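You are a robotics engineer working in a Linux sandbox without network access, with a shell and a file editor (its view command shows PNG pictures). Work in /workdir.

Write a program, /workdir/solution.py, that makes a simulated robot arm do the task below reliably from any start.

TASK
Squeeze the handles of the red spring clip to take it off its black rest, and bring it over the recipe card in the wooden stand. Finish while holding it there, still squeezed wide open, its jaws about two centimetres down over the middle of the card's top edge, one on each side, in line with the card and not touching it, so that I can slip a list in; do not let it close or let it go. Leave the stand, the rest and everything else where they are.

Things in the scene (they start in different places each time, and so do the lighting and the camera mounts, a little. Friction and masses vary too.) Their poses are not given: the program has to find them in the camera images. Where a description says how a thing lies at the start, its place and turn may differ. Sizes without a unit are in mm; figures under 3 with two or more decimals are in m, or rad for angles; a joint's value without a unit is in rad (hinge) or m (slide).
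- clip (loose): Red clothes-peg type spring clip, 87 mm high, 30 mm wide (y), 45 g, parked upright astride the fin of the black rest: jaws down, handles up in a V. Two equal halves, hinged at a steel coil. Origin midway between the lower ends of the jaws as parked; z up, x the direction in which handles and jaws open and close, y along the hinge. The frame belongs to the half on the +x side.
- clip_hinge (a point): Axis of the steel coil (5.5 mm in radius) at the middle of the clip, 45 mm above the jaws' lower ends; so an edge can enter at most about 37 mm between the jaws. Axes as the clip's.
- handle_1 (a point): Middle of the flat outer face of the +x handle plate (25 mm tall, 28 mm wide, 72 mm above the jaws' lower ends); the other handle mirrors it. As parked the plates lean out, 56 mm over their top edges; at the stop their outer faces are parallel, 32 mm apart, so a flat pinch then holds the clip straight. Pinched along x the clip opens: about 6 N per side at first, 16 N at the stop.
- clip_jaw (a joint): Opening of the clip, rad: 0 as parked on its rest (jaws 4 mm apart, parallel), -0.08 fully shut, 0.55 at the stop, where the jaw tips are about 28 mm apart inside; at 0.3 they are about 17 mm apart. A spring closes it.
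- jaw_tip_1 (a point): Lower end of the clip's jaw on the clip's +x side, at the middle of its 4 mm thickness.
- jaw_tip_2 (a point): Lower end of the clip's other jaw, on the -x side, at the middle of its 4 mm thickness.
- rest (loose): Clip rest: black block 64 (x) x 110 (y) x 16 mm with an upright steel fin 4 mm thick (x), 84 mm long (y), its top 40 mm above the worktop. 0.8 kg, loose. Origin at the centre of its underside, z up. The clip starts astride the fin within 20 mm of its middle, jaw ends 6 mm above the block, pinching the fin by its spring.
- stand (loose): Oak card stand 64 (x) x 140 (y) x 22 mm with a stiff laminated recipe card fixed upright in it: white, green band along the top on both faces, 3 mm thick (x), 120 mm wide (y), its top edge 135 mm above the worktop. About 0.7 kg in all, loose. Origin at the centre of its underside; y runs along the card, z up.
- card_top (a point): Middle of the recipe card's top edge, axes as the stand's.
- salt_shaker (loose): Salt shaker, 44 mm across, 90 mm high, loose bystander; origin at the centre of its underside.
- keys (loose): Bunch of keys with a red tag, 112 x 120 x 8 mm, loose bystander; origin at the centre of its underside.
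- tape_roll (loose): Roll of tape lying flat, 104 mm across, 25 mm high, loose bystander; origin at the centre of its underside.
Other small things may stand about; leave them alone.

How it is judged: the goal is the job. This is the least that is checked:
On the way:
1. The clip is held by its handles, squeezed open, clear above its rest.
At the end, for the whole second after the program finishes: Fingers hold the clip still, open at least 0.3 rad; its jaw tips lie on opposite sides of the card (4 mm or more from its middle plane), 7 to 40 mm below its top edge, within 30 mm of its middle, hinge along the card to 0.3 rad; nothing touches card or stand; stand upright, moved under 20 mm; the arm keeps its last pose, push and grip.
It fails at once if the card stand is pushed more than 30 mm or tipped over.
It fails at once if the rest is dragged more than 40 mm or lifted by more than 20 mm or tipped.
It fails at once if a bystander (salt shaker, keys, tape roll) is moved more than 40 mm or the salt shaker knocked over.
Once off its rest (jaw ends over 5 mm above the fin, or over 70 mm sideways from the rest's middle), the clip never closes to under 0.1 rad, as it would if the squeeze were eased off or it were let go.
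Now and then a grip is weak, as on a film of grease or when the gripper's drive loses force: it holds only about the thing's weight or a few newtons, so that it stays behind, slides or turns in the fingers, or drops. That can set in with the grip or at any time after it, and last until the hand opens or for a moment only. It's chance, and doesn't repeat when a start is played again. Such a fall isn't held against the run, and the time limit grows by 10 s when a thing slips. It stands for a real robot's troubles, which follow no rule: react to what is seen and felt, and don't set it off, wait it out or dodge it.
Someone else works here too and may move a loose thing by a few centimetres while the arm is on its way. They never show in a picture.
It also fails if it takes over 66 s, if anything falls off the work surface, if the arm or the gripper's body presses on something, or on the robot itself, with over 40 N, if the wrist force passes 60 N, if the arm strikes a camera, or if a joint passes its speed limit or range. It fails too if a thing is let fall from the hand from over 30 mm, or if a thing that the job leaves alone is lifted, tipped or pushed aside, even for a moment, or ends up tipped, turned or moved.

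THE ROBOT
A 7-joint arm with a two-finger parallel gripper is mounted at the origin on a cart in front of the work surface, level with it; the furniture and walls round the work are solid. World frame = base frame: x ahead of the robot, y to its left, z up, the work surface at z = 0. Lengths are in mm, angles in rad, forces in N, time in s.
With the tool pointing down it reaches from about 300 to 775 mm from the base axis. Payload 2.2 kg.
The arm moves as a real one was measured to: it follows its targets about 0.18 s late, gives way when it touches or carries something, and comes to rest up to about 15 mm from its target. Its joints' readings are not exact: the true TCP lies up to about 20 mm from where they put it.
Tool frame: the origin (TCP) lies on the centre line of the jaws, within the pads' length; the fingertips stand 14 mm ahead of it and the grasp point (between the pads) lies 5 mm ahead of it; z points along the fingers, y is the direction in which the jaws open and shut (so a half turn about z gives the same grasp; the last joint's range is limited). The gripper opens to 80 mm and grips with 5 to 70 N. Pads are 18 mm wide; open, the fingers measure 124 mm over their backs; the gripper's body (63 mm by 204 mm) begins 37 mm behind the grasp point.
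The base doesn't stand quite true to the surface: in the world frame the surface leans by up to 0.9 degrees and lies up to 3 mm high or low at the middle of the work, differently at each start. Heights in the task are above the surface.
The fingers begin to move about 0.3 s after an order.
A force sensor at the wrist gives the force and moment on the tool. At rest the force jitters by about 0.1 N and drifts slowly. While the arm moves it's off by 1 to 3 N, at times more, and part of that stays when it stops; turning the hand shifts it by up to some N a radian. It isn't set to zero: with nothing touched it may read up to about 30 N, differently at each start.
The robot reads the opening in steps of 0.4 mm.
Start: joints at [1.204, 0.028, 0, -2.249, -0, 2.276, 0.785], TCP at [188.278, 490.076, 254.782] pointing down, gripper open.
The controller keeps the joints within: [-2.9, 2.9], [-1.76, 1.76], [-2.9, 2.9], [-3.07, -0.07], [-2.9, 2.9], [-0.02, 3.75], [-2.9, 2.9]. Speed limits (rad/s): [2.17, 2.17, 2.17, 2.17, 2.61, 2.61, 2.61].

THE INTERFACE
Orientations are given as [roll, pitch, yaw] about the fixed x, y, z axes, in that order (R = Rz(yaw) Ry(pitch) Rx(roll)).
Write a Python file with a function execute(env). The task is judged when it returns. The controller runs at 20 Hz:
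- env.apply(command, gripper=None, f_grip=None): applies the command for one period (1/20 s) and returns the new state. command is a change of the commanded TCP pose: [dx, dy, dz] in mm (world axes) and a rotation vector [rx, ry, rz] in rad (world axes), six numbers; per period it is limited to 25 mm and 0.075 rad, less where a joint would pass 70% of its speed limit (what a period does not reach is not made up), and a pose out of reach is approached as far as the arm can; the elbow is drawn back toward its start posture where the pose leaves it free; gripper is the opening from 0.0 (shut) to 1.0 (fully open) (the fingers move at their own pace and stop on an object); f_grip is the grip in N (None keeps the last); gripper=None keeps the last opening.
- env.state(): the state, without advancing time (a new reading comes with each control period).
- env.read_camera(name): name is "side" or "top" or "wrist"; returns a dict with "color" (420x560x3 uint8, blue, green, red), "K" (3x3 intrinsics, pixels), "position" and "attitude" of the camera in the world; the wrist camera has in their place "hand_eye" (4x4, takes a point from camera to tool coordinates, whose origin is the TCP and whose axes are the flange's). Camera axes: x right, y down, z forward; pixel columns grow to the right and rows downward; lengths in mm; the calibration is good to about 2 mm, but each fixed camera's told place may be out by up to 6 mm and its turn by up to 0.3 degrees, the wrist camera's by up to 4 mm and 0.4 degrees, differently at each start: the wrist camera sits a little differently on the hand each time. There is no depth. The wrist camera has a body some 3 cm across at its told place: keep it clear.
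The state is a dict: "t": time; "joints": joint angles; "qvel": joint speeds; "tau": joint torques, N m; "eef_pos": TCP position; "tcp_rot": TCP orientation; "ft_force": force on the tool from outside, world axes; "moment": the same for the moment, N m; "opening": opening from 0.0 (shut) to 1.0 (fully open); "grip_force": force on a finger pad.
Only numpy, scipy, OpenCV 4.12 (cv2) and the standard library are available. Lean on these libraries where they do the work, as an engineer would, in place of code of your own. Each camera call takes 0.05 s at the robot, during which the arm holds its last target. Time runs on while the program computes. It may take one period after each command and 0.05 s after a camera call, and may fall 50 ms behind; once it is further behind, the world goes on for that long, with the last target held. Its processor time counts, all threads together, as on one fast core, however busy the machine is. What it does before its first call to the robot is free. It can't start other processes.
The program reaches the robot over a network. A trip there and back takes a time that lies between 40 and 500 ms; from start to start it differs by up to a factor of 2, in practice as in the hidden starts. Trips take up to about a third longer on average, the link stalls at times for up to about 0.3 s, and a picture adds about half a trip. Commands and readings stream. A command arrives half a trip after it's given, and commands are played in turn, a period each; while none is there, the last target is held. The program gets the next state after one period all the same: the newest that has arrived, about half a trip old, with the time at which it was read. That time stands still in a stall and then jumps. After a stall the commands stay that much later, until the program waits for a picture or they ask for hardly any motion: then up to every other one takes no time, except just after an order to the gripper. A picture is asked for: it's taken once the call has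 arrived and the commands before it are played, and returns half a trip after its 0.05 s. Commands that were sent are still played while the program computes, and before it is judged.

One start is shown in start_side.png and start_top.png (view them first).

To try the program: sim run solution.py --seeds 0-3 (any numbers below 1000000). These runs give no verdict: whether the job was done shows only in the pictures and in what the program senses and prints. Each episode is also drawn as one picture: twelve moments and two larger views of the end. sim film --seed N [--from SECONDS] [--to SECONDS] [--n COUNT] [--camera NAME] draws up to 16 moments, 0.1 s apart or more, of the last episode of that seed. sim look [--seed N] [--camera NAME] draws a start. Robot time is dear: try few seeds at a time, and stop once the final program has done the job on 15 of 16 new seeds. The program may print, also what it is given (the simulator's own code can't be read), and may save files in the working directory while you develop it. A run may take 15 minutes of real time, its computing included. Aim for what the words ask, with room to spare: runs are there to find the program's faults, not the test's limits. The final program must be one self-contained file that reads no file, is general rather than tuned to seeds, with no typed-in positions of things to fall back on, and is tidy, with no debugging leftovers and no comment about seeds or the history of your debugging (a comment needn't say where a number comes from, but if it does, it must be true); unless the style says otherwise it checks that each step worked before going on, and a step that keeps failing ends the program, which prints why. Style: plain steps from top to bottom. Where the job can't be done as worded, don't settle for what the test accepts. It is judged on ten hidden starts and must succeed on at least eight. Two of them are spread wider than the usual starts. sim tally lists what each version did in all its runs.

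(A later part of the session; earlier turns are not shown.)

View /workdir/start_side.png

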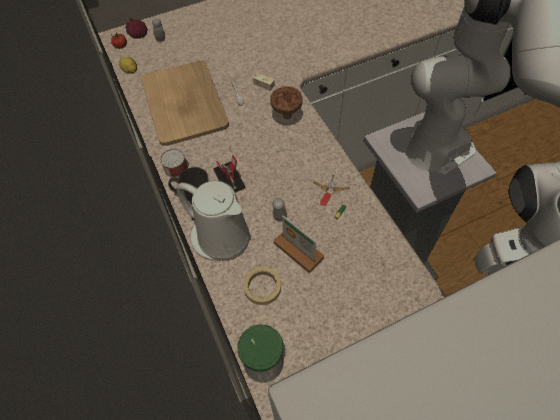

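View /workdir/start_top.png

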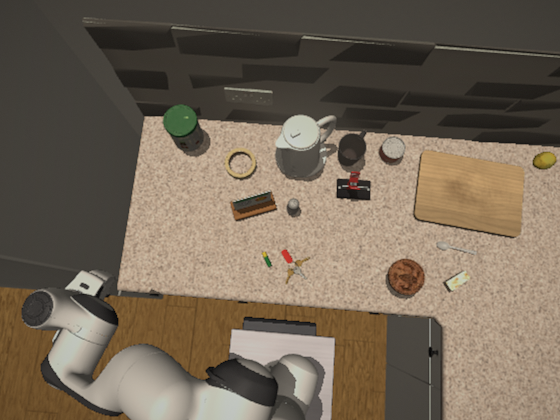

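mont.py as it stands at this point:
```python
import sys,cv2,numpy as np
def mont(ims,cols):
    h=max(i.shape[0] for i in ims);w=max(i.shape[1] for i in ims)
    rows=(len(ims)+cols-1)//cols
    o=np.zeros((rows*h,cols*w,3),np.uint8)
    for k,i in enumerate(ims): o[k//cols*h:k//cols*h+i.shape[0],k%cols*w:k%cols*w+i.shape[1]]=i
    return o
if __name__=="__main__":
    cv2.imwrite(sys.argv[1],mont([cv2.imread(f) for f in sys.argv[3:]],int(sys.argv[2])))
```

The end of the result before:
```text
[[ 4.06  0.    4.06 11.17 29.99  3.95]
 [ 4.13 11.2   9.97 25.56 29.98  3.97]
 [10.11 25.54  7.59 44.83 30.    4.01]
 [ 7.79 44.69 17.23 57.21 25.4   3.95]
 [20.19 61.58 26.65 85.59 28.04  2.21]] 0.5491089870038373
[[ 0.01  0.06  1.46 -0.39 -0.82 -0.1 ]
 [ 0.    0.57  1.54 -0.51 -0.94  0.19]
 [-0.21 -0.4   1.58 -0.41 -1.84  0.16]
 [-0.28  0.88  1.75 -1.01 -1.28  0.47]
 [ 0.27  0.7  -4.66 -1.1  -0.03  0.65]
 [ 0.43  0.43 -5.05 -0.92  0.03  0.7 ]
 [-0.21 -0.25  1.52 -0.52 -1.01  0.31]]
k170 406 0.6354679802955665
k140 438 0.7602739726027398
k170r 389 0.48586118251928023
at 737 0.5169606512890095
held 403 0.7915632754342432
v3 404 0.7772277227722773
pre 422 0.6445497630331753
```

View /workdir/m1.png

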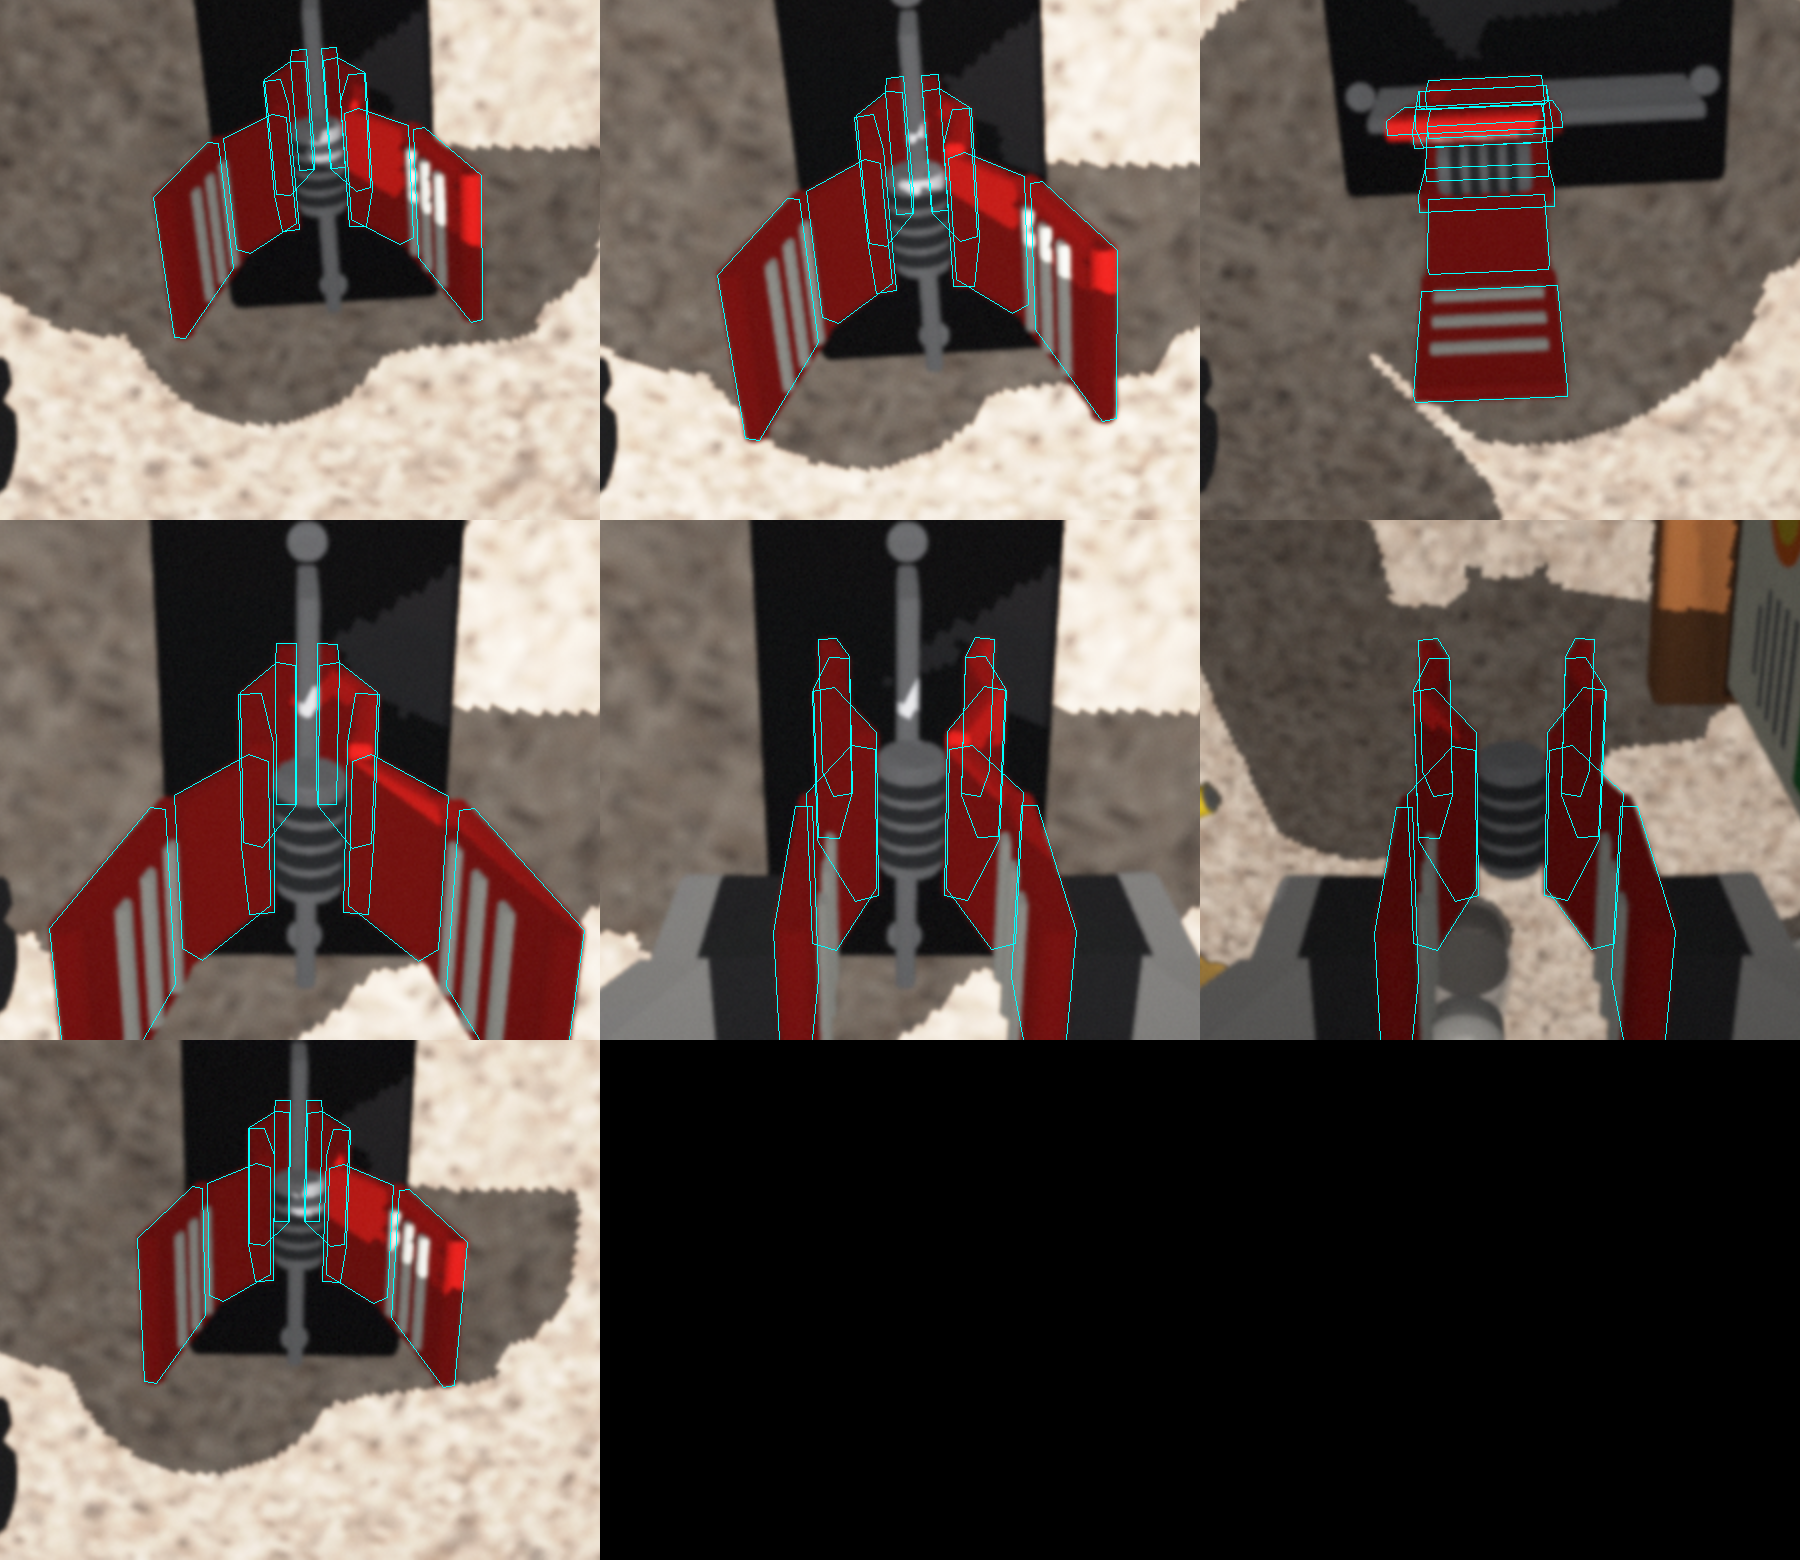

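```bash
cd /workdir; cat > solution.py <<'E'
"""Take the red spring clip off its rest and hold it, wide open, astride the recipe card.

The top camera finds the rest and the stand roughly. All fine positioning comes from fitting
their known shapes to outlines in the wrist camera, so errors in the joint readings cancel.
Poses are 4x4 matrices, lengths in mm. The clip's frame is at its hinge, the card's at the
middle of its top edge; both have x across and z up.
"""
from collections import namedtuple

import cv2
import numpy as np
from scipy.optimize import least_squares
from scipy.spatial.transform import Rotation

PERIOD = 0.05
LAG = 0.55              # s from giving a command to reading its effect
TRIES = 4

GRIP_FORCE = 45.0
WIDE_OPEN = 0.55        # clip's jaw angle at its stop
SQUEEZED = (28.0, 35.0)  # finger gap on a clip that is at its stop
HINGE_PARKED = 67.0     # height of the hinge above the worktop
GRASP_HEIGHT = 38.0     # TCP above the hinge: the pads meet the handles' top edges
JAW_LENGTH = 42.5       # open jaws' ends below the hinge
CARD_HEIGHT = 135.0
DEPTH = 20.0            # jaws' ends below the card's top edge at the end
TRAVEL_HEIGHT = 315.0   # TCP height at which the clip clears everything on the worktop
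TOUCH = 6.0             # N of force change that counts as contact


class Failure(Exception):
    """A step did not work; the message says why."""


class Slip(Failure):
    """The fingers no longer hold the clip as they should."""


# ---------------------------------------------------------------- geometry

def frame(position=(0, 0, 0), rpy=(0, 0, 0)):
    pose = np.eye(4)
    pose[:3, :3] = Rotation.from_euler("xyz", rpy).as_matrix()
    pose[:3, 3] = position
    return pose


def shifted(pose, change):
    """The pose after a translation and a rotation vector, both in its parent's axes."""
    pose = pose.copy()
    pose[:3, 3] += change[:3]
    pose[:3, :3] = cv2.Rodrigues(np.array(change[3:], float))[0] @ pose[:3, :3]
    return pose


def difference(to, start):
    """The change that shifts `start` onto `to`."""
    turn = Rotation.from_matrix(to[:3, :3] @ start[:3, :3].T).as_rotvec()
    return np.r_[to[:3, 3] - start[:3, 3], turn]


def raised(pose, height):
    return shifted(pose, (0, 0, height, 0, 0, 0))


def heading(pose):
    """Direction of a pose's y axis over the worktop."""
    return np.arctan2(pose[1, 1], pose[0, 1])


def azimuth(pose):
    return np.arctan2(pose[1, 3], pose[0, 3])


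def wrapped(angle):
    return (angle + np.pi) % (2 * np.pi) - np.pi


def box(xs, ys, zs):
    return np.array([(x, y, z) for x in xs for y in ys for z in zs], float)


HALF_TURN = frame(rpy=(0, 0, np.pi))
HAND_DOWN = frame(rpy=(np.pi, 0, np.pi / 2))    # tool axes over a thing: fingers open along its x
PAD_CORNERS = np.array([(9.0, -40.0, 14.0), (9.0, 40.0, 14.0)])
STAND = box((-32, 32), (-70, 70), (-CARD_HEIGHT, 22 - CARD_HEIGHT))
CARD = box((-1.5, 1.5), (-60, 60), (22 - CARD_HEIGHT, 0))
BAND_HALF_LENGTH, BAND_HEIGHTS = 54.0, (-22.0, -8.0)
# One half of the parked clip as a chain of plates: (x, z) joints, then (width, thickness).
CLIP_JOINTS = np.array([(4, -45), (4, -34), (10, -19.5), (7.6, 0), (19.1, 14.3), (26.6, 40.8)])
CLIP_PLATES = ((30, 4), (30, 4), (30, 4), (25.5, 4), (28, 3))


def clip_shape(jaw_angle):
    """The corners of each of the clip's plates."""
    swing = frame(rpy=(0, -jaw_angle / 2, 0))[:3, :3]
    plates = []
    for a, b, (width, thickness) in zip(CLIP_JOINTS, CLIP_JOINTS[1:], CLIP_PLATES):
        out = np.array([b[1] - a[1], a[0] - b[0]]) * thickness / 2 / np.linalg.norm(b - a)
        corners = np.array([(x, y, z) for x, z in (a - out, a + out, b - out, b + out)
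                            for y in (-width / 2, width / 2)]) @ swing.T
        plates += [corners, corners * (-1, 1, 1)]
    return plates


# ---------------------------------------------------------------- seeing

View = namedtuple("View", "image K camera tool")        # camera and tool: poses in the world
Patch = namedtuple("Patch", "mask solids cover")        # a colour, its shapes, what hides them


def project(K, pose, points):
    """Pixels of points given in a frame that has `pose` in the camera."""
    q = (points @ pose[:3, :3].T + pose[:3, 3]) @ K.T
    return q[:, :2] / np.maximum(q[:, 2:], 1.0)


def grown(mask, size):
    return cv2.dilate(mask, np.ones((size, size), np.uint8))


def tints(image):
    """Log brightness, red over green and green over blue, all relative to the worktop."""
    log = np.log(image.astype(np.float32) + 8)
    sample = log[::4, ::4].reshape(-1, 3)
    sample = sample[sample.max(axis=1) <= max(np.log(258), np.percentile(sample.max(axis=1), 10))]
    b, g, r = cv2.split(log - np.median(sample, axis=0))
    return g, r - g, g - b


def crisp(rough, strength):
    """A rough colour mask with its edge moved to where `strength` has fallen to half."""
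    rough = cv2.morphologyEx(rough.astype(np.uint8), cv2.MORPH_OPEN, np.ones((3, 3), np.uint8))
    inner = cv2.erode(rough, np.ones((5, 5), np.uint8))
    return (strength > 0.5 * grown(strength, 5)) & grown(rough, 5) | inner


def red_mask(image):
    b, g, r = cv2.split(image.astype(np.float32))
    mask = crisp((r > 1.7 * g + 8) & (g < 1.25 * b + 6), r - 1.15 * g)
    return cv2.morphologyEx(mask, cv2.MORPH_CLOSE, np.ones((1, 9), np.uint8))


def oak_mask(image):
    _, warm, yellow = tints(image)
    b, _, r = cv2.split(image.astype(np.float32))
    worktop = np.median((r / (b + 1))[::4, ::4])
    return crisp(cv2.blur(np.minimum(1.3 * warm, yellow), (3, 3)) > 0.17, r - worktop * b)


def green_mask(image):
    b, g, r = cv2.split(image.astype(np.float32))
    return crisp((g > 1.3 * r + 4) & (g > b), g - r)


def best_rectangle(evidence, length, width, cell, rim_weight, weight=1.0):
    """Cell, direction and score of the rectangle fullest of evidence and barest around it."""
    u, v = np.meshgrid(*[np.arange(-25, 26) * cell] * 2)
    angles = np.arange(24) * np.pi / 24
    scores = []
    for a in angles:
        outside = np.maximum(abs(u * np.cos(a) + v * np.sin(a)) - length / 2,
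                             abs(v * np.cos(a) - u * np.sin(a)) - width / 2)
        body, rim = outside < 0, (outside > 2) & (outside < 18)
        kernel = body / body.sum() - rim_weight * rim / rim.sum()
        scores.append(cv2.filter2D(evidence, -1, kernel.astype(np.float32)) * weight)
    k, row, column = np.unravel_index(np.argmax(scores), np.shape(scores))
    return np.array([column, row]), angles[k], scores[k][row, column]


def survey(picture):
    """Rough poses of the parked clip and of the card from the top camera."""
    cell, corner, size = 4.0, np.array([280.0, -470.0]), (138, 250)
    to_plane = np.array([[cell, 0, corner[0]], [0, cell, corner[1]], [0, 0, 20.0]])
    to_plane[:, 2] -= picture["position"]
    to_image = picture["K"] @ frame(rpy=picture["attitude"])[:3, :3].T @ to_plane
    plan = cv2.warpPerspective(picture["color"], to_image, size,
                               flags=cv2.WARP_INVERSE_MAP | cv2.INTER_LINEAR)
    light, warm, yellow = tints(plan)
    red = np.clip((warm - np.maximum(yellow, 0) - 0.15) / 0.25, 0, 1)
    oak = np.clip((np.minimum(1.2 * warm, yellow) - 0.05) / 0.12, 0, 1)
    dark = np.clip((-light - 0.2) / 0.6, 0, 1)
    rest = best_rectangle(dark, 110, 64, cell, 1.0, np.clip(cv2.blur(red, (17, 17)) / 0.06, 0, 1))
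    stand = best_rectangle(oak, 140, 64, cell, 3.0)
    poses = []
    for name, (place, angle, score), height in (("clip", rest, HINGE_PARKED),
                                                ("stand", stand, CARD_HEIGHT)):
        if score < 0.15:
            raise Failure(f"the top camera does not show the {name}")
        poses.append(frame((*(corner + cell * place), height), (0, 0, angle - np.pi / 2)))
    return poses


def mounted_camera(picture):
    """The wrist camera's pose on the hand, corrected by where it sees the open finger pads."""
    K, told = picture["K"], picture["hand_eye"]
    light = np.log(picture["color"].max(axis=2).astype(np.float32) + 10)
    corner = np.zeros((20, 36), np.float32)     # brighter above the left pad and beside it
    corner[:6, :28] += 1 / 168
    corner[6:10, :28] -= 1 / 112
    corner[6:, 30:] += 1 / 84
    corner[6:, 26:30] -= 1 / 56
    seen = []
    for (u, v), kernel, inset in zip(project(K, np.linalg.inv(told), PAD_CORNERS),
                                     (corner, corner[:, ::-1].copy()), (30, 6)):
        left, top = int(u) - 28 - inset, int(v) - 34
        score = cv2.matchTemplate(light[top:top + 76, left:left + 92], kernel, cv2.TM_CCORR)
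        column, row = cv2.minMaxLoc(score)[3]
        seen.append((left + column + inset - 0.5, top + row + 5.5))

    def misfit(shift):
        camera = shifted(told, (*shift, 0, 0, 0))
        return np.r_[(project(K, np.linalg.inv(camera), PAD_CORNERS) - seen).ravel(), shift / 3]

    shift = least_squares(misfit, np.zeros(3)).x
    return shifted(told, (*shift, 0, 0, 0)) if abs(shift).max() < 7 else told


def drawn(view, pose, patch):
    """The mask that a patch would give at this pose."""
    mask = np.zeros(view.image.shape[:2], np.uint8)
    in_camera = np.linalg.inv(view.camera) @ pose
    for value, solids in ((1, patch.solids), (0, patch.cover)):
        for corners in solids:
            pixels = np.round(project(view.K, in_camera, corners)).astype(np.int32)
            cv2.fillConvexPoly(mask, cv2.convexHull(pixels), value)
    return mask


def hull_distance(pixels, corners):
    """Signed distance of pixels from the convex hull of `corners`, positive outside."""
    hull = corners[cv2.convexHull(corners.astype(np.float32), returnPoints=False)[:, 0]]
    edges = np.roll(hull, -1, axis=0) - hull
    normals = edges[:, ::-1] * (1, -1) / (np.linalg.norm(edges, axis=1, keepdims=True) + 1e-9)
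    return (pixels @ normals.T - (normals * hull).sum(axis=1)).max(axis=1)


def slide_onto(view, pose, patch, reach):
    """Move a pose sideways, by up to `reach`, to where its shape covers the colour best."""
    in_camera = np.linalg.inv(view.camera) @ pose
    depth = (np.vstack(patch.solids).mean(axis=0) @ in_camera[2, :3]) + in_camera[2, 3]
    margin = int(reach * view.K[0, 0] / depth / 4) + 1
    shape, colour = (cv2.resize(m.astype(np.float32), None, fx=0.25, fy=0.25,
                                interpolation=cv2.INTER_AREA)
                     for m in (drawn(view, pose, patch), patch.mask))
    colour = cv2.copyMakeBorder(colour, *[margin] * 4, cv2.BORDER_CONSTANT)
    score = cv2.matchTemplate(colour, 2 * shape - grown(shape, 9), cv2.TM_CCORR)
    step = (np.array(cv2.minMaxLoc(score)[3]) - margin) * 4 * depth / view.K[0, 0]
    level = np.linalg.solve(view.camera[:2, :2].T, step)
    return shifted(pose, (*level, 0, 0, 0, 0))


def fit_pose(view, guess, patches, spread, hidden=0):
    """Fit shapes to the outlines of their colours.

    `spread` is how far the guess may be out, along and about its own axes; `hidden` masks
    the part of the picture to ignore. Returns the pose and the shapes' overlap with their
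    colours (0 to 1).
    """
    base = np.linalg.inv(view.camera) @ guess
    shown = np.ones(view.image.shape[:2], np.uint8) - hidden

    def misfit(x, outlines, softness):
        in_camera = base @ shifted(np.eye(4), x * spread)
        parts = [x]
        for patch, pixels in zip(patches, outlines):
            away = np.min([hull_distance(pixels, project(view.K, in_camera, corners))
                           for corners in patch.solids], axis=0)
            for corners in patch.cover:
                away = np.maximum(away, -hull_distance(pixels, project(view.K, in_camera, corners)))
            parts.append(np.sign(away) * np.sqrt(np.log1p((away / softness) ** 2)))
        return np.concatenate(parts)

    x, pose = np.zeros(6), guess
    for softness, count in ((8.0, 120), (3.0, 160), (1.0, 300)):
        outlines = []
        for patch in patches:
            near = grown(drawn(view, pose, patch), int(softness) * 4 + 9) & shown
            pixels = np.vstack([
                np.argwhere((patch.mask[1:] != patch.mask[:-1]) & near[1:]) + (0.5, 0),
                np.argwhere((patch.mask[:, 1:] != patch.mask[:, :-1]) & near[:, 1:]) + (0, 0.5)])
            outlines.append(pixels[::len(pixels) // count + 1, ::-1])
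        x = least_squares(misfit, x, args=(outlines, softness), max_nfev=8, ftol=1e-3).x
        pose = guess @ shifted(np.eye(4), x * spread)
    shape = drawn(view, pose, patches[0]) & shown
    colour = patches[0].mask & grown(shape, 21) & shown
    return pose, (shape & colour).sum() / max((shape | colour).sum(), 1)


def find_parked_clip(view, guess, reach):
    patch = Patch(red_mask(view.image), clip_shape(0.0), [])
    pose, overlap = fit_pose(view, slide_onto(view, guess, patch, reach), [patch],
                             (10, 10, 10, 0.02, 0.02, 0.2))
    if overlap < 0.6:
        raise Failure(f"the wrist camera does not show the parked clip (overlap {overlap:.2f})")
    return pose


def find_held_clip(view, guess):
    """The squeezed clip's pose in the tool frame. It can only slide and turn between the pads."""
    patch = Patch(red_mask(view.image), clip_shape(WIDE_OPEN), [])
    pose, overlap = fit_pose(view, view.tool @ guess, [patch], (1, 6, 6, 0.15, 0.01, 0.01))
    if overlap < 0.6:
        raise Slip(f"the clip is not where it was in the fingers (overlap {overlap:.2f})")
    return np.linalg.inv(view.tool) @ pose


def find_card(view, guess, held, spread):
    """The card's pose from the oak block and, when seen from the side, the green band."""
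    hidden = grown(drawn(view, view.tool @ held, Patch(None, clip_shape(WIDE_OPEN), [])), 9)
    hidden[310:] = 1
    patches = [Patch(oak_mask(view.image), [STAND], [CARD])]
    guess = slide_onto(view, guess, patches[0], 70)
    across = (np.linalg.inv(guess) @ view.camera)[0, 3]
    if abs(across) > 30:
        band = box([1.5 * np.sign(across)], (-BAND_HALF_LENGTH, BAND_HALF_LENGTH), BAND_HEIGHTS)
        patches.append(Patch(green_mask(view.image), [band], []))
    pose, overlap = fit_pose(view, guess, patches, spread, hidden)
    if overlap < 0.65:
        raise Failure(f"the wrist camera does not show the stand (overlap {overlap:.2f})")
    return pose


# ---------------------------------------------------------------- moving

class Arm:
    """Streams poses to the robot and trims away the error that joint friction leaves."""

    def __init__(self, env):
        self.env = env
        self.state = env.state()
        self.target = self.sent = self.pose
        self.trim = np.zeros(6)
        self.hand_eye = None
        self.holding = False

    @property
    def pose(self):
        return frame(self.state["eef_pos"], self.state["tcp_rot"])

    @property
    def gap(self):
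        return 80.0 * self.state["opening"]

    def step(self, trim_axes=0.0, **gripper):
        """One control period. Returns the error at the fingers, or at the held clip's jaws."""
        point = frame((0, 0, 80 if self.holding else 0))
        error = difference(self.target @ point, self.pose @ point)
        most = np.repeat([4.0, 0.02], 3)
        self.trim += 1.2 * PERIOD * np.clip(error, -most, most) * trim_axes
        self.trim = np.clip(self.trim, -6 * most, 6 * most)
        command = shifted(self.target, self.trim)
        self.state = self.env.apply(difference(command, self.sent), **gripper)
        self.sent = command
        if self.holding and not SQUEEZED[0] < self.gap < SQUEEZED[1]:
            self.holding = False
            raise Slip(f"the finger gap changed to {self.gap:.0f} mm")
        return error

    def last_joint_at(self, goal):
        return wrapped(self.state["joints"][6] + azimuth(goal) - azimuth(self.pose)
                       - heading(goal) + heading(self.pose))

    def facing(self, thing):
        """A thing's pose or its half turn, whichever suits the hand above it better."""
        def cost(pose):
            hand = pose @ HAND_DOWN
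            joint = self.last_joint_at(hand)
            camera_at_back = hand[0, 0] * np.clip((hand[0, 3] - 520) / 50, 0, 2)
            return abs(joint - self.state["joints"][6]) + camera_at_back + 100 * (abs(joint) > 2.55)
        return min((thing, thing @ HALF_TURN), key=cost)

    def path(self, goal, speed, via=None):
        """Poses a period apart from the target to `goal`, bowed toward the point `via`."""
        start = self.target
        a, c = start[:3, 3], goal[:3, 3]
        b = (a + c) / 2 if via is None else np.array(via)
        joint_turn = self.last_joint_at(goal) - self.last_joint_at(start)
        turn = azimuth(goal) - azimuth(start) - joint_turn
        tilt = difference(goal, shifted(start, (0, 0, 0, 0, 0, turn)))[3:]
        duration = 1.5 * max((np.linalg.norm(b - a) + np.linalg.norm(c - b)) / speed, 0.2,
                             abs(turn) / 1.3, abs(joint_turn) / 1.4, np.linalg.norm(tilt) / 0.6)
        for t in np.linspace(0, 1, int(duration / PERIOD) + 1)[1:]:
            s = t * t * (3 - 2 * t)
            move = 2 * s * (1 - s) * (b - a) + s * s * (c - a)
            yield shifted(shifted(start, (*move, 0, 0, s * turn)), (0, 0, 0, *(s * tilt)))
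        for _ in range(int(LAG / PERIOD)):
            yield goal

    def move(self, goal, speed=200.0, via=None):
        for self.target in self.path(goal, speed, via):
            self.step()

    def move_vertically(self, goal, speed):
        """Go up or down, keeping in line. Backs off and returns False on touching something."""
        start, free = self.target, self.state["ft_force"]
        for self.target in self.path(goal, speed):
            self.step(np.array([1, 1, 0, 1, 1, 1]))
            if np.linalg.norm(self.state["ft_force"] - free) > TOUCH:
                self.target = self.pose
                self.move(start)
                return False
        return True

    def settle(self, along, across, height):
        """Trim until the arm rests within these distances of its target, in the tool's axes."""
        allowed = np.array([along, across, height, 0.025, 0.025, 0.025])
        calm, within = 0, True
        for _ in range(int(3.5 / PERIOD)):
            error = self.step(0.0 if within else 1.0)
            within = (abs(error.reshape(2, 3) @ self.target[:3, :3]).ravel() < allowed).all()
            calm = calm + 1 if within else 0
            if calm == 5:
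                break

    def squeeze(self):
        for _ in range(int(2.5 / PERIOD)):
            self.step(gripper=0.0, f_grip=GRIP_FORCE)
            if self.gap < SQUEEZED[1] and self.state["grip_force"] > 0.7 * GRIP_FORCE:
                break
        self.holding = True
        for _ in range(3):
            self.step()

    def open_hand(self):
        self.holding = False
        for _ in range(int(2.5 / PERIOD)):
            self.step(gripper=1.0)
            if self.gap > 76:
                return
        raise Failure("the fingers do not open")

    def look(self):
        picture = self.env.read_camera("wrist")
        self.state = self.env.state()
        if self.hand_eye is None:
            self.hand_eye = mounted_camera(picture)
        return View(picture["color"], picture["K"], self.pose @ self.hand_eye, self.pose)


# ---------------------------------------------------------------- the job

def at_height(pose, height):
    return raised(pose, height - pose[2, 3])


def grasp_of(clip):
    return raised(clip @ HAND_DOWN, GRASP_HEIGHT)


def reach_clip(arm, clip):
    """Put the open fingers on either side of the handles. Returns the clip's pose."""
    clip = find_parked_clip(arm.look(), clip, 90)
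    for _ in range(TRIES):
        arm.move(raised(grasp_of(clip), 45))
        arm.settle(4, 3, 6)
        expected, clip = clip, find_parked_clip(arm.look(), clip, 60)
        if np.linalg.norm(difference(clip, expected)[:2]) > 6:
            continue
        if not arm.move_vertically(grasp_of(clip), 60):
            continue
        arm.settle(2.5, 1.5, 1.5)
        view = arm.look()
        clip = find_parked_clip(view, clip, 30)
        error = difference(grasp_of(clip), view.tool)[:3] @ view.tool[:3, :3]
        print(f"{arm.state['t']:.1f} s: fingers off the handles' middle by {error.round(1)} mm")
        if (abs(error) < (5, 3, 4)).all():
            return clip
        arm.move(raised(arm.target, 45))
    raise Failure("could not line the fingers up with the handles")


def take_clip(arm, clip):
    """Squeeze the clip and lift it off the fin. Returns its pose in the tool frame."""
    arm.squeeze()
    held = find_held_clip(arm.look(), np.linalg.inv(arm.pose) @ raised(grasp_of(clip), -GRASP_HEIGHT - 6)
                          @ np.linalg.inv(HAND_DOWN))
    if not arm.move_vertically(raised(arm.target, 45), 70):
        raise Slip("the clip caught on its rest")
    held = find_held_clip(arm.look(), held)
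    print(f"{arm.state['t']:.1f} s: clip lifted, finger gap {arm.gap:.1f} mm")
    return held


def carry_to_card(arm, card, held):
    """Carry the clip to beside the card and measure the card from there."""
    card = arm.facing(card)
    beside = min((at_height(card @ frame((side, 0, 0)) @ HAND_DOWN, TRAVEL_HEIGHT)
                  for side in (-75, 75)), key=lambda pose: np.linalg.norm(pose[:2, 3]))
    arm.move(at_height(arm.target, 250))
    middle = (arm.target[:2, 3] + beside[:2, 3]) / 2
    arm.move(beside, 300, via=(min(middle[0], 480), middle[1], TRAVEL_HEIGHT + 20))
    view = arm.look()
    held = find_held_clip(view, held)
    return find_card(view, card, held, (15, 15, 15, 0.015, 0.015, 0.15)), held


def hand_for(card, held, depth):
    """The tool pose that has the jaws' ends `depth` below the card's top edge."""
    return card @ frame((0, 0, JAW_LENGTH - depth)) @ np.linalg.inv(held)


def jaws_on_card(view, card, held):
    """Where the middle of the jaws' ends is in the card's frame, and the turn against it."""
    jaws = np.linalg.inv(card) @ view.tool @ held @ frame((0, 0, -JAW_LENGTH))
    return difference(jaws, np.eye(4))


def lower_over_card(arm, card, held):
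    """Bring the open jaws down on either side of the card."""
    spread = (5, 5, 1.5, 0.01, 0.01, 0.1)
    for _ in range(TRIES):
        arm.move(hand_for(card, held, -20))
        arm.settle(4, 2, 5)
        view = arm.look()
        held = find_held_clip(view, held)
        card = find_card(view, card, held, spread)
        offset = jaws_on_card(view, card, held)
        print(f"{arm.state['t']:.1f} s: jaws above the card at {offset.round(2)}")
        if (abs(offset[[0, 1, 5]]) > (5, 10, 0.1)).any():
            continue
        if not arm.move_vertically(hand_for(card, held, DEPTH), 45):
            continue
        arm.settle(3, 1.5, 2)
        view = arm.look()
        held = find_held_clip(view, held)
        card = find_card(view, card, held, spread)
        offset = jaws_on_card(view, card, held)
        print(f"{arm.state['t']:.1f} s: jaws on the card at {offset.round(2)}")
        if (abs(offset + (0, 0, DEPTH, 0, 0, 0)) < (3.5, 8, 5, 0.15, 0.08, 0.08)).all():
            return
        arm.move_vertically(raised(arm.target, DEPTH + 20), 60)
    raise Failure("could not line the jaws up with the card")


def execute(env):
    arm = Arm(env)
    try:
        clip, card = survey(env.read_camera("top"))
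        clip = arm.facing(clip)
        above = at_height(grasp_of(clip), 215)
        arm.move(above, 380, via=(400, min(above[1, 3] / 2 + 150, 250), TRAVEL_HEIGHT))
        clip = reach_clip(arm, clip)
        held = take_clip(arm, clip)
        card, held = carry_to_card(arm, card, held)
        lower_over_card(arm, card, held)
        print("Done: the clip is held open astride the card.")
    except Failure as failure:
        print("Stopped:", failure)
E
cat > a5.py <<'E'
import pickle,time
from solution import *
from mont import mont
np.set_printoptions(precision=3,suppress=True,linewidth=200)
S={}
for f in("p1","p2"):
    for t,c,s in pickle.load(open(f'd/{f}.pkl','rb'))[1]: S[t]=(c,s)
he=mounted_camera(S["k170"][0])
def V(t):
    c,s=S[t];T=frame(s["eef_pos"],s["tcp_rot"]);return View(c["color"],c["K"],T@he,T)
def P(T): return np.r_[T[:3,3],Rotation.from_matrix(T[:3,:3]).as_euler("xyz")]
for t in("k230","k170","k140","hover","pre","at"):
    t0=time.process_time();T=find_parked_clip(V(t),frame((481,-216,67),(0,0,.3)) if t!="at" else T,60);print(t,P(T),time.process_time()-t0)
h0=np.linalg.inv(HAND_DOWN)@frame((0,0,-44))
for t in("held","lifted","up","v1","v3","v6"):
    t0=time.process_time();h=find_held_clip(V(t),h0);print(t,P(h),time.process_time()-t0)
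ims=[]
for t in("c240s","v1","v2","v3","v4","v5","v6","c240"):
    v=V(t);t0=time.process_time();T=find_card(v,frame((613,233,135),(0,0,.1)),h,(15,15,15,.015,.015,.15));print(t,P(T),time.process_time()-t0)
    im=v.image.copy();im[oak_mask(im)>0,0]=160;im[green_mask(v.image)>0,1]=255;im=cv2.resize(im,None,fx=1.5,fy=1.5)
    for q in(STAND,CARD,box([0],(-BAND_HALF_LENGTH,BAND_HALF_LENGTH),BAND_HEIGHTS)): cv2.polylines(im,[cv2.convexHull(np.int32(project(v.K,np.linalg.inv(v.camera)@T,q)*1.5+.75))],True,(255,255,0))
    ims.append(im[:,240:740])
cv2.imwrite("m1.png",mont(ims,4))
E
OMP_NUM_THREADS=1 python3 a5.py
```

View /workdir/m1.png

```text
k230 [ 462.602 -204.989   71.571   -0.007   -0.007    0.452] 0.13131967299999991
k170 [ 463.243 -207.099   62.366    0.002   -0.066    0.534] 0.16659520500000002
k140 [ 462.519 -202.863   73.672   -0.011   -0.008    0.456] 0.11020935799999998
hover [ 462.926 -202.666   72.904   -0.004   -0.015    0.45 ] 0.14072928799999995
pre [ 462.315 -203.659   73.552   -0.011   -0.007    0.455] 0.11571724299999997
at [ 462.435 -202.19    74.345   -0.012   -0.015    0.453] 0.11735350499999986
held [ 1.358 -0.119 42.043  3.127 -0.004  1.57 ] 0.11339418700000015
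lifted [ 1.184 -0.177 42.548  3.129 -0.005  1.576] 0.11469027399999998
up [ 1.116 -0.112 42.415  3.133 -0.004  1.574] 0.11796143199999998
v1 [ 0.931 -0.116 42.563  3.131 -0.004  1.579] 0.11139479299999988
v3 [ 1.039 -0.106 42.391  3.129 -0.005  1.57 ] 0.099626451
v6 [ 1.157 -0.096 42.46   3.135 -0.004  1.572] 0.09981249200000009
c240s [615.846 237.83  138.307  -0.001  -0.015   0.161] 0.0730659509999998
v1 [612.836 233.234 141.749  -0.001  -0.031   0.16 ] 0.07635449100000002
v2 [620.589 234.652 125.253  -0.011  -0.005   0.159] 0.09688991599999985
v3 [616.663 237.455 142.032  -0.008  -0.025   0.158] 0.07678183099999991
v4 [614.051 235.3   139.666  -0.002  -0.016   0.163] 0.06486649699999969
v5 [619.695 235.234 141.819   0.006   0.035   0.164] 0.06721584199999997
v6 [614.79  235.619 138.355   0.006  -0.017   0.16 ] 0.058285082999999904
c240 [614.096 238.605 142.536  -0.014  -0.019   0.165] 0.0564775019999999
```

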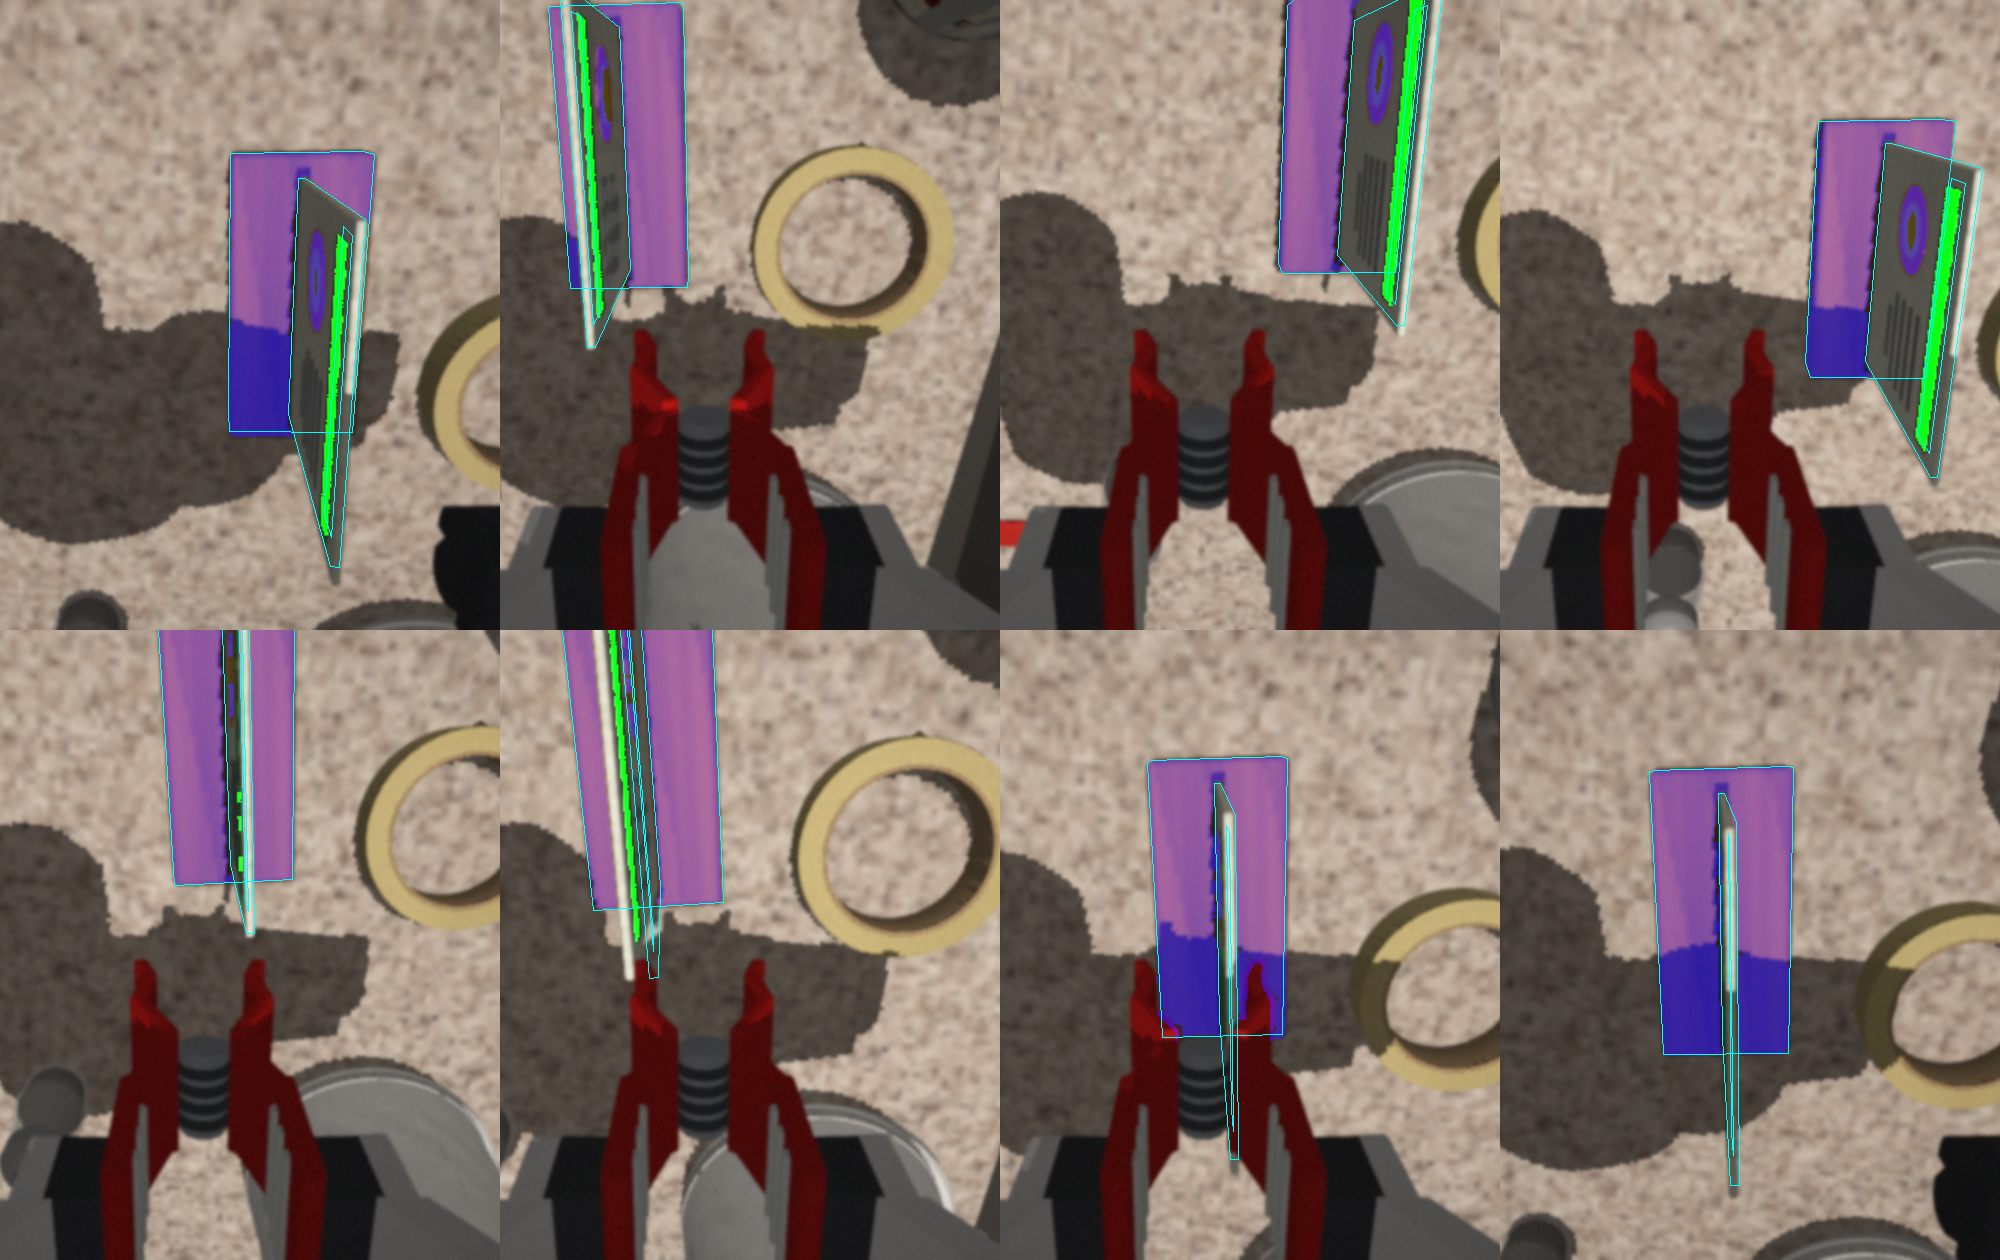

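```bash
cd /workdir; python3 - <<'E'
s=open("solution.py").read()
a=s.index("    def misfit(x, outlines, softness):");b=s.index("    shape = drawn(view, pose, patches[0]) & shown")
s=s[:a]+'''    def inside(pixels, in_camera, solids, blur):
        away = [hull_distance(pixels, project(view.K, in_camera, corners)) for corners in solids]
        return ndtr(-np.min(away, axis=0) / blur) if solids else 0.0

    def misfit(x, samples, blur):
        in_camera = base @ shifted(np.eye(4), x * spread)
        return np.concatenate([x] + [inside(pixels, in_camera, patch.solids, blur)
                                     * (1 - inside(pixels, in_camera, patch.cover, blur)) - seen
                                     for patch, (pixels, seen) in zip(patches, samples)])

    x, pose = np.zeros(6), guess
    for blur, count in ((6.0, 400), (2.5, 500), (1.0, 900)):
        samples = []
        for patch in patches:
            edges = cv2.morphologyEx(drawn(view, pose, patch), cv2.MORPH_GRADIENT, np.ones((3, 3)))
            rows, columns = np.nonzero(grown(edges, int(4 * blur) + 1) & shown)
            pick = np.random.default_rng(0).permutation(len(rows))[:count]
            seen = cv2.GaussianBlur(patch.mask.astype(np.float32), None, blur)
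            samples.append((np.c_[columns, rows][pick].astype(float), seen[rows, columns][pick]))
        x = least_squares(misfit, x, args=(samples, blur), max_nfev=10, ftol=1e-3).x
        pose = guess @ shifted(np.eye(4), x * spread)
'''+s[b:]
s=s.replace("from scipy.spatial.transform import Rotation\n","from scipy.spatial.transform import Rotation\nfrom scipy.special import ndtr\n")
s=s.replace("(pixels @ normals.T - (normals * hull).sum(axis=1)).max(axis=1)","(normals @ pixels.T - (normals * hull).sum(axis=1, keepdims=True)).max(axis=0)")
open("solution.py","w").write(s)
E
cat >> a5.py <<'E'
import solution
from scipy.optimize import minimize
g=solution.green_mask;solution.green_mask=lambda i:np.zeros(i.shape[:2],np.uint8)
ims=[]
for t in("c240s","v3","c240r","v1"):
    v=V(t);T0=frame((616,237,142),(0,0,.16))
    T,o=fit_pose(v,T0,[Patch(oak_mask(v.image),[STAND],[CARD])],(5,5,5,.015,.015,.1));print(t,P(T),o)
    M=np.linalg.inv(v.camera)@T;sx=1.5*np.sign(np.linalg.inv(M)[0,3])
    H=v.K@M[:3]@np.array([[0,0,sx],[.25,0,-80],[0,-.25,10],[0,0,1]])
    im=cv2.warpPerspective(v.image,H,(640,540),flags=cv2.WARP_INVERSE_MAP|cv2.INTER_CUBIC);im=cv2.convertScaleAbs(im,alpha=1.8)
    for z in range(0,50,10): cv2.line(im,(0,40+z*4),(640,40+z*4),(0,255,255))
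    for y in(-60,-50,50,60): cv2.line(im,(320+y*4,0),(320+y*4,540),(0,255,255))
    ims.append(im)
cv2.imwrite("m2.png",mont(ims,2))
E
OMP_NUM_THREADS=1 python3 a5.py
```

View /workdir/m2.png

```text
k230 [ 462.318 -205.035   71.398   -0.003    0.002    0.45 ] 0.11066487399999997
k170 [ 462.305 -203.308   73.426   -0.006   -0.001    0.453] 0.08727294399999996
k140 [ 462.274 -202.637   73.798   -0.002   -0.004    0.451] 0.08094626900000002
hover [ 462.719 -202.778   72.621   -0.001   -0.01     0.455] 0.08616214299999991
pre [ 462.274 -203.552   73.598   -0.007   -0.008    0.456] 0.07825027600000001
at [ 462.207 -202.444   74.038   -0.009   -0.007    0.46 ] 0.09050206699999996
held [ 1.383 -0.077 42.127  3.125 -0.004  1.569] 0.08047021700000001
lifted [ 1.498 -0.098 42.286  3.131 -0.004  1.57 ] 0.09305902799999988
up [ 1.165 -0.064 42.504  3.129 -0.004  1.571] 0.09293857899999991
v1 [ 1.184 -0.084 42.363  3.128 -0.004  1.568] 0.08585484300000013
v3 [ 1.146 -0.088 42.503  3.127 -0.005  1.566] 0.07919374599999984
v6 [ 1.276 -0.089 42.419  3.129 -0.004  1.569] 0.08838304800000008
c240s [617.171 236.579 134.448   0.008  -0.007   0.16 ] 0.07000834700000014
v1 [612.396 233.454 139.499  -0.003  -0.029   0.16 ] 0.07550645900000008
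v2 [617.981 236.858 131.773  -0.012  -0.007   0.16 ] 0.07975700800000007
v3 [617.843 235.702 140.279   0.006  -0.015   0.162] 0.06195840100000005
v4 [614.078 235.128 139.582  -0.     -0.012   0.163] 0.045533014999999954
v5 [611.775 233.916 139.93    0.003  -0.032   0.164] 0.04489037000000007
v6 [614.606 236.04  140.512   0.003  -0.019   0.162] 0.053129904000000394
c240 [614.146 236.98  143.459  -0.002  -0.02    0.162] 0.057421131999999986
c240s [616.318 237.547 141.85    0.001  -0.007   0.16 ] 0.9416116776644671
v3 [613.759 237.855 140.303  -0.015  -0.045   0.157] 0.9449339207048458
c240r [615.247 237.687 143.754   0.001  -0.037   0.166] 0.9425967380876239
v1 [611.841 234.54  139.435  -0.013  -0.032   0.163] 0.9258365677121577
```

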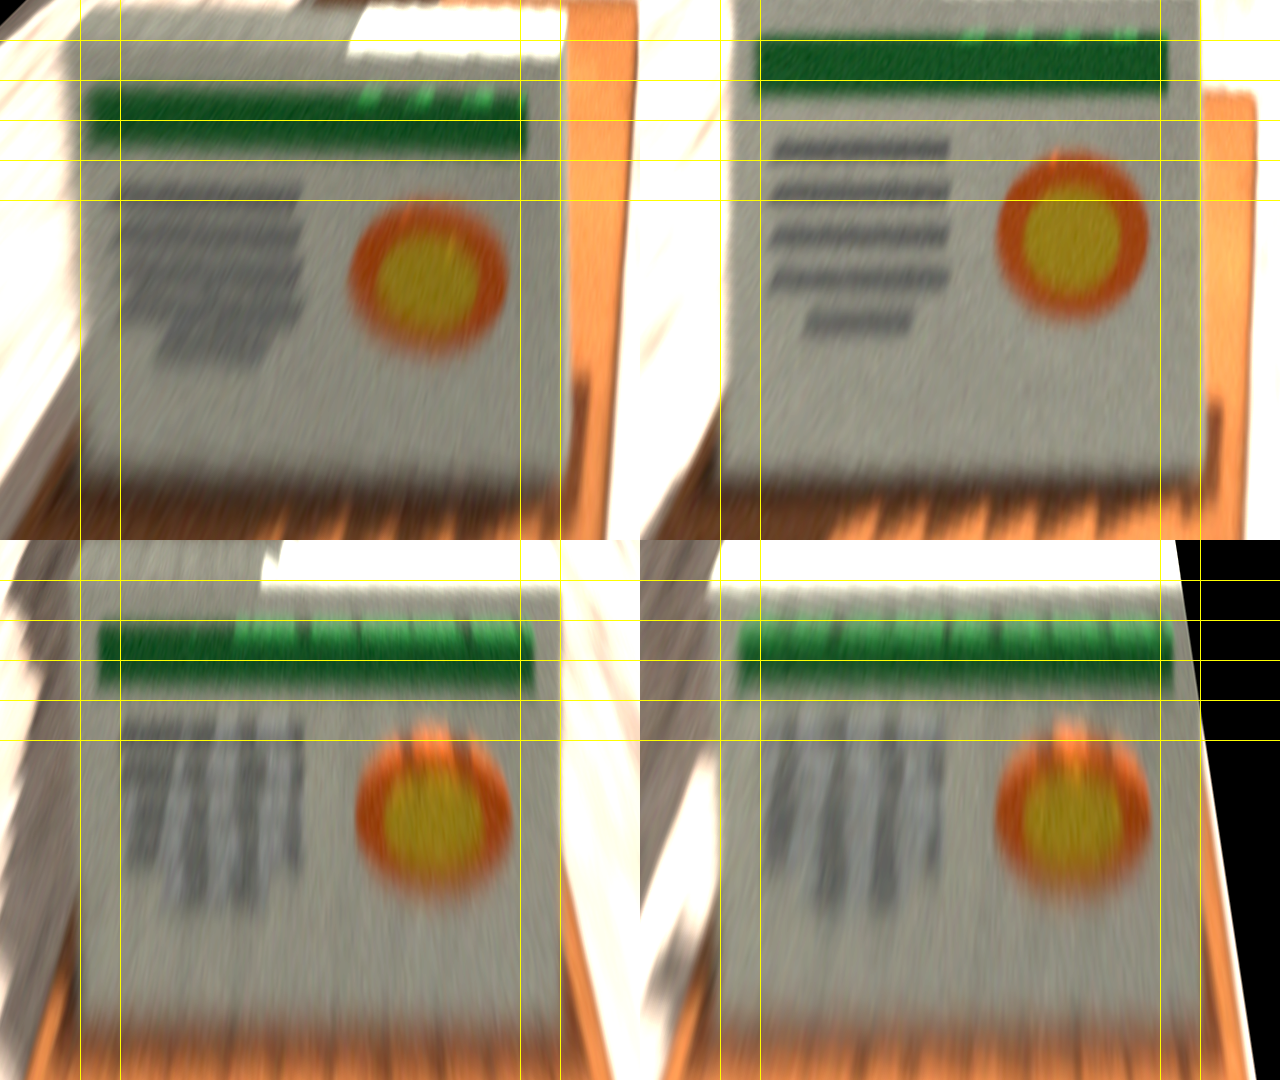

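```bash
cd /workdir; sed -i 's/^BAND_HALF_LENGTH, BAND_HEIGHTS = .*/BAND_HALF_LENGTH, BAND_HEIGHTS = 53.0, (-25.0, -11.0)/; s/box(\[1.5 \* np.sign(across)\]/box([2.0 * np.sign(across)]/' solution.py; OMP_NUM_THREADS=1 python3 a5.py | sed -n 13,20p
cat > harness.py <<'E'

import pickle as _p, time as _t, traceback as _tb
_execute = execute
class _Rec:
    def __init__(s, env): s.e=env; s.log=[]; s.shots=[]
    def state(s): return s.e.state()
    def apply(s, c, **k):
        st=s.e.apply(c, **k); s.log.append((st,np.array(c),k)); return st
    def read_camera(s, n):
        c=s.e.read_camera(n); s.shots.append((n,c,s.e.state())); return c
def execute(env):
    np.set_printoptions(precision=3,suppress=True,linewidth=200)
    r=_Rec(env)
    try: _execute(r)
    except Exception: print(_tb.format_exc())
    finally:
        name="rec/%d.pkl"%(int(_t.time()*1000)%10**9)
        _p.dump((r.log,r.shots),open(name,"wb")); print("REC",name)
E
cat > go.sh <<'E'
#!/bin/bash
# usage: go.sh seeds [source]
cd /workdir; mkdir -p rec; cat ${2:-solution.py} harness.py > dev.py
sim run dev.py --seeds $1 | tee last.txt
python3 - <<'P'
import re,os
seed=None
for l in open("last.txt"):
    m=re.match(r"seed (\d+): ",l)
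    if m: seed=m[1]
    m=re.search(r"REC (\S+)",l)
    if m and os.path.exists(m[1]):
        k=0
        while os.path.exists(f"rec/s{seed}_{k}.pkl"): k+=1
        os.rename(m[1],f"rec/s{seed}_{k}.pkl")
P
E
chmod +x go.sh; ./go.sh 0-3
```

```text
c240s [617.388 236.876 138.333   0.008  -0.003   0.161] 0.09707525600000011
v1 [611.347 233.999 139.254  -0.009  -0.036   0.162] 0.09968801299999974
v2 [619.288 237.234 132.526  -0.01    0.004   0.16 ] 0.09932033499999982
v3 [619.007 236.166 141.767   0.005  -0.003   0.16 ] 0.09266103200000009
v4 [614.078 235.128 139.582  -0.     -0.012   0.163] 0.059409429000000014
v5 [611.775 233.916 139.93    0.003  -0.032   0.164] 0.05988582200000003
v6 [614.606 236.04  140.512   0.003  -0.019   0.162] 0.06432156499999975
c240 [614.146 236.98  143.459  -0.002  -0.02    0.162] 0.06460456300000006
seed 0: ran (34.35 s, 0.68 s of it while the program computed)
  peaks (forces smoothed over 0.04 s; joint_speed as a share of its limit): {'wrist_N': 1.67, 'joint_speed': 0.35}
  printed:
    9.4 s: fingers off the handles' middle by [-0.4  0.3  0.5] mm
    13.3 s: clip lifted, finger gap 31.0 mm
    23.5 s: jaws above the card at [ 6.61 -0.59 18.36 -0.01  0.02 -0.  ]
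    28.1 s: jaws above the card at [-1.9  -1.14 19.63  0.01 -0.01  0.01]
    32.8 s: jaws on the card at [  2.01  -0.3  -20.63   0.     0.    -0.  ]
    Done: the clip is held open astride the card.
    REC rec/215405381.pkl
seed 1: ran (19.27 s, 0.47 s of it while the program computed)
  peaks (forces smoothed over 0.04 s; joint_speed as a share of its limit): {'wrist_N': 1.79, 'joint_speed': 0.51}
  printed:
    9.5 s: fingers off the handles' middle by [ 0.1 -1.  -1.1] mm
    13.2 s: clip lifted, finger gap 31.0 mm
    Stopped: the wrist camera does not show the stand (overlap 0.02)
    REC rec/215391300.pkl
seed 2: ran (34.78 s, 0.93 s of it while the program computed)
  peaks (forces smoothed over 0.04 s; joint_speed as a share of its limit): {'wrist_N': 1.6, 'joint_speed': 0.29}
  printed:
    9.0 s: fingers off the handles' middle by [-1.9 -0.  -0.7] mm
    13.2 s: clip lifted, finger gap 31.0 mm
    24.1 s: jaws above the card at [ 6.95  5.14 18.81  0.01  0.02 -0.01]
    28.9 s: jaws above the card at [-0.48 -2.89 20.2   0.   -0.02  0.01]
    33.2 s: jaws on the card at [ -0.12   0.15 -19.9    0.     0.    -0.02]
    Done: the clip is held open astride the card.
    REC rec/215406813.pkl
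seed 3: ran (32.8 s, 0.73 s of it while the program computed)
  peaks (forces smoothed over 0.04 s; joint_speed as a share of its limit): {'wrist_N': 1.72, 'joint_speed': 0.36}
  printed:
    8.5 s: fingers off the handles' middle by [-1.3 -0.  -1.8] mm
    12.3 s: clip lifted, finger gap 31.0 mm
    22.5 s: jaws above the card at [-5.42 -2.14 18.09 -0.   -0.02 -0.  ]
    26.7 s: jaws above the card at [ 0.41 -1.5  19.37 -0.01  0.01 -0.01]
    31.3 s: jaws on the card at [ -1.7    1.56 -20.42   0.     0.     0.  ]
    Done: the clip is held open astride the card.
    REC rec/215402897.pkl
seed 0 drawn, picture: /workdir/pics/film_8_0.png
seed 1 drawn, picture: /workdir/pics/film_8_1.png
seed 2 drawn, picture: /workdir/pics/film_8_2.png
seed 3 drawn, picture: /workdir/pics/film_8_3.png
4 run
```

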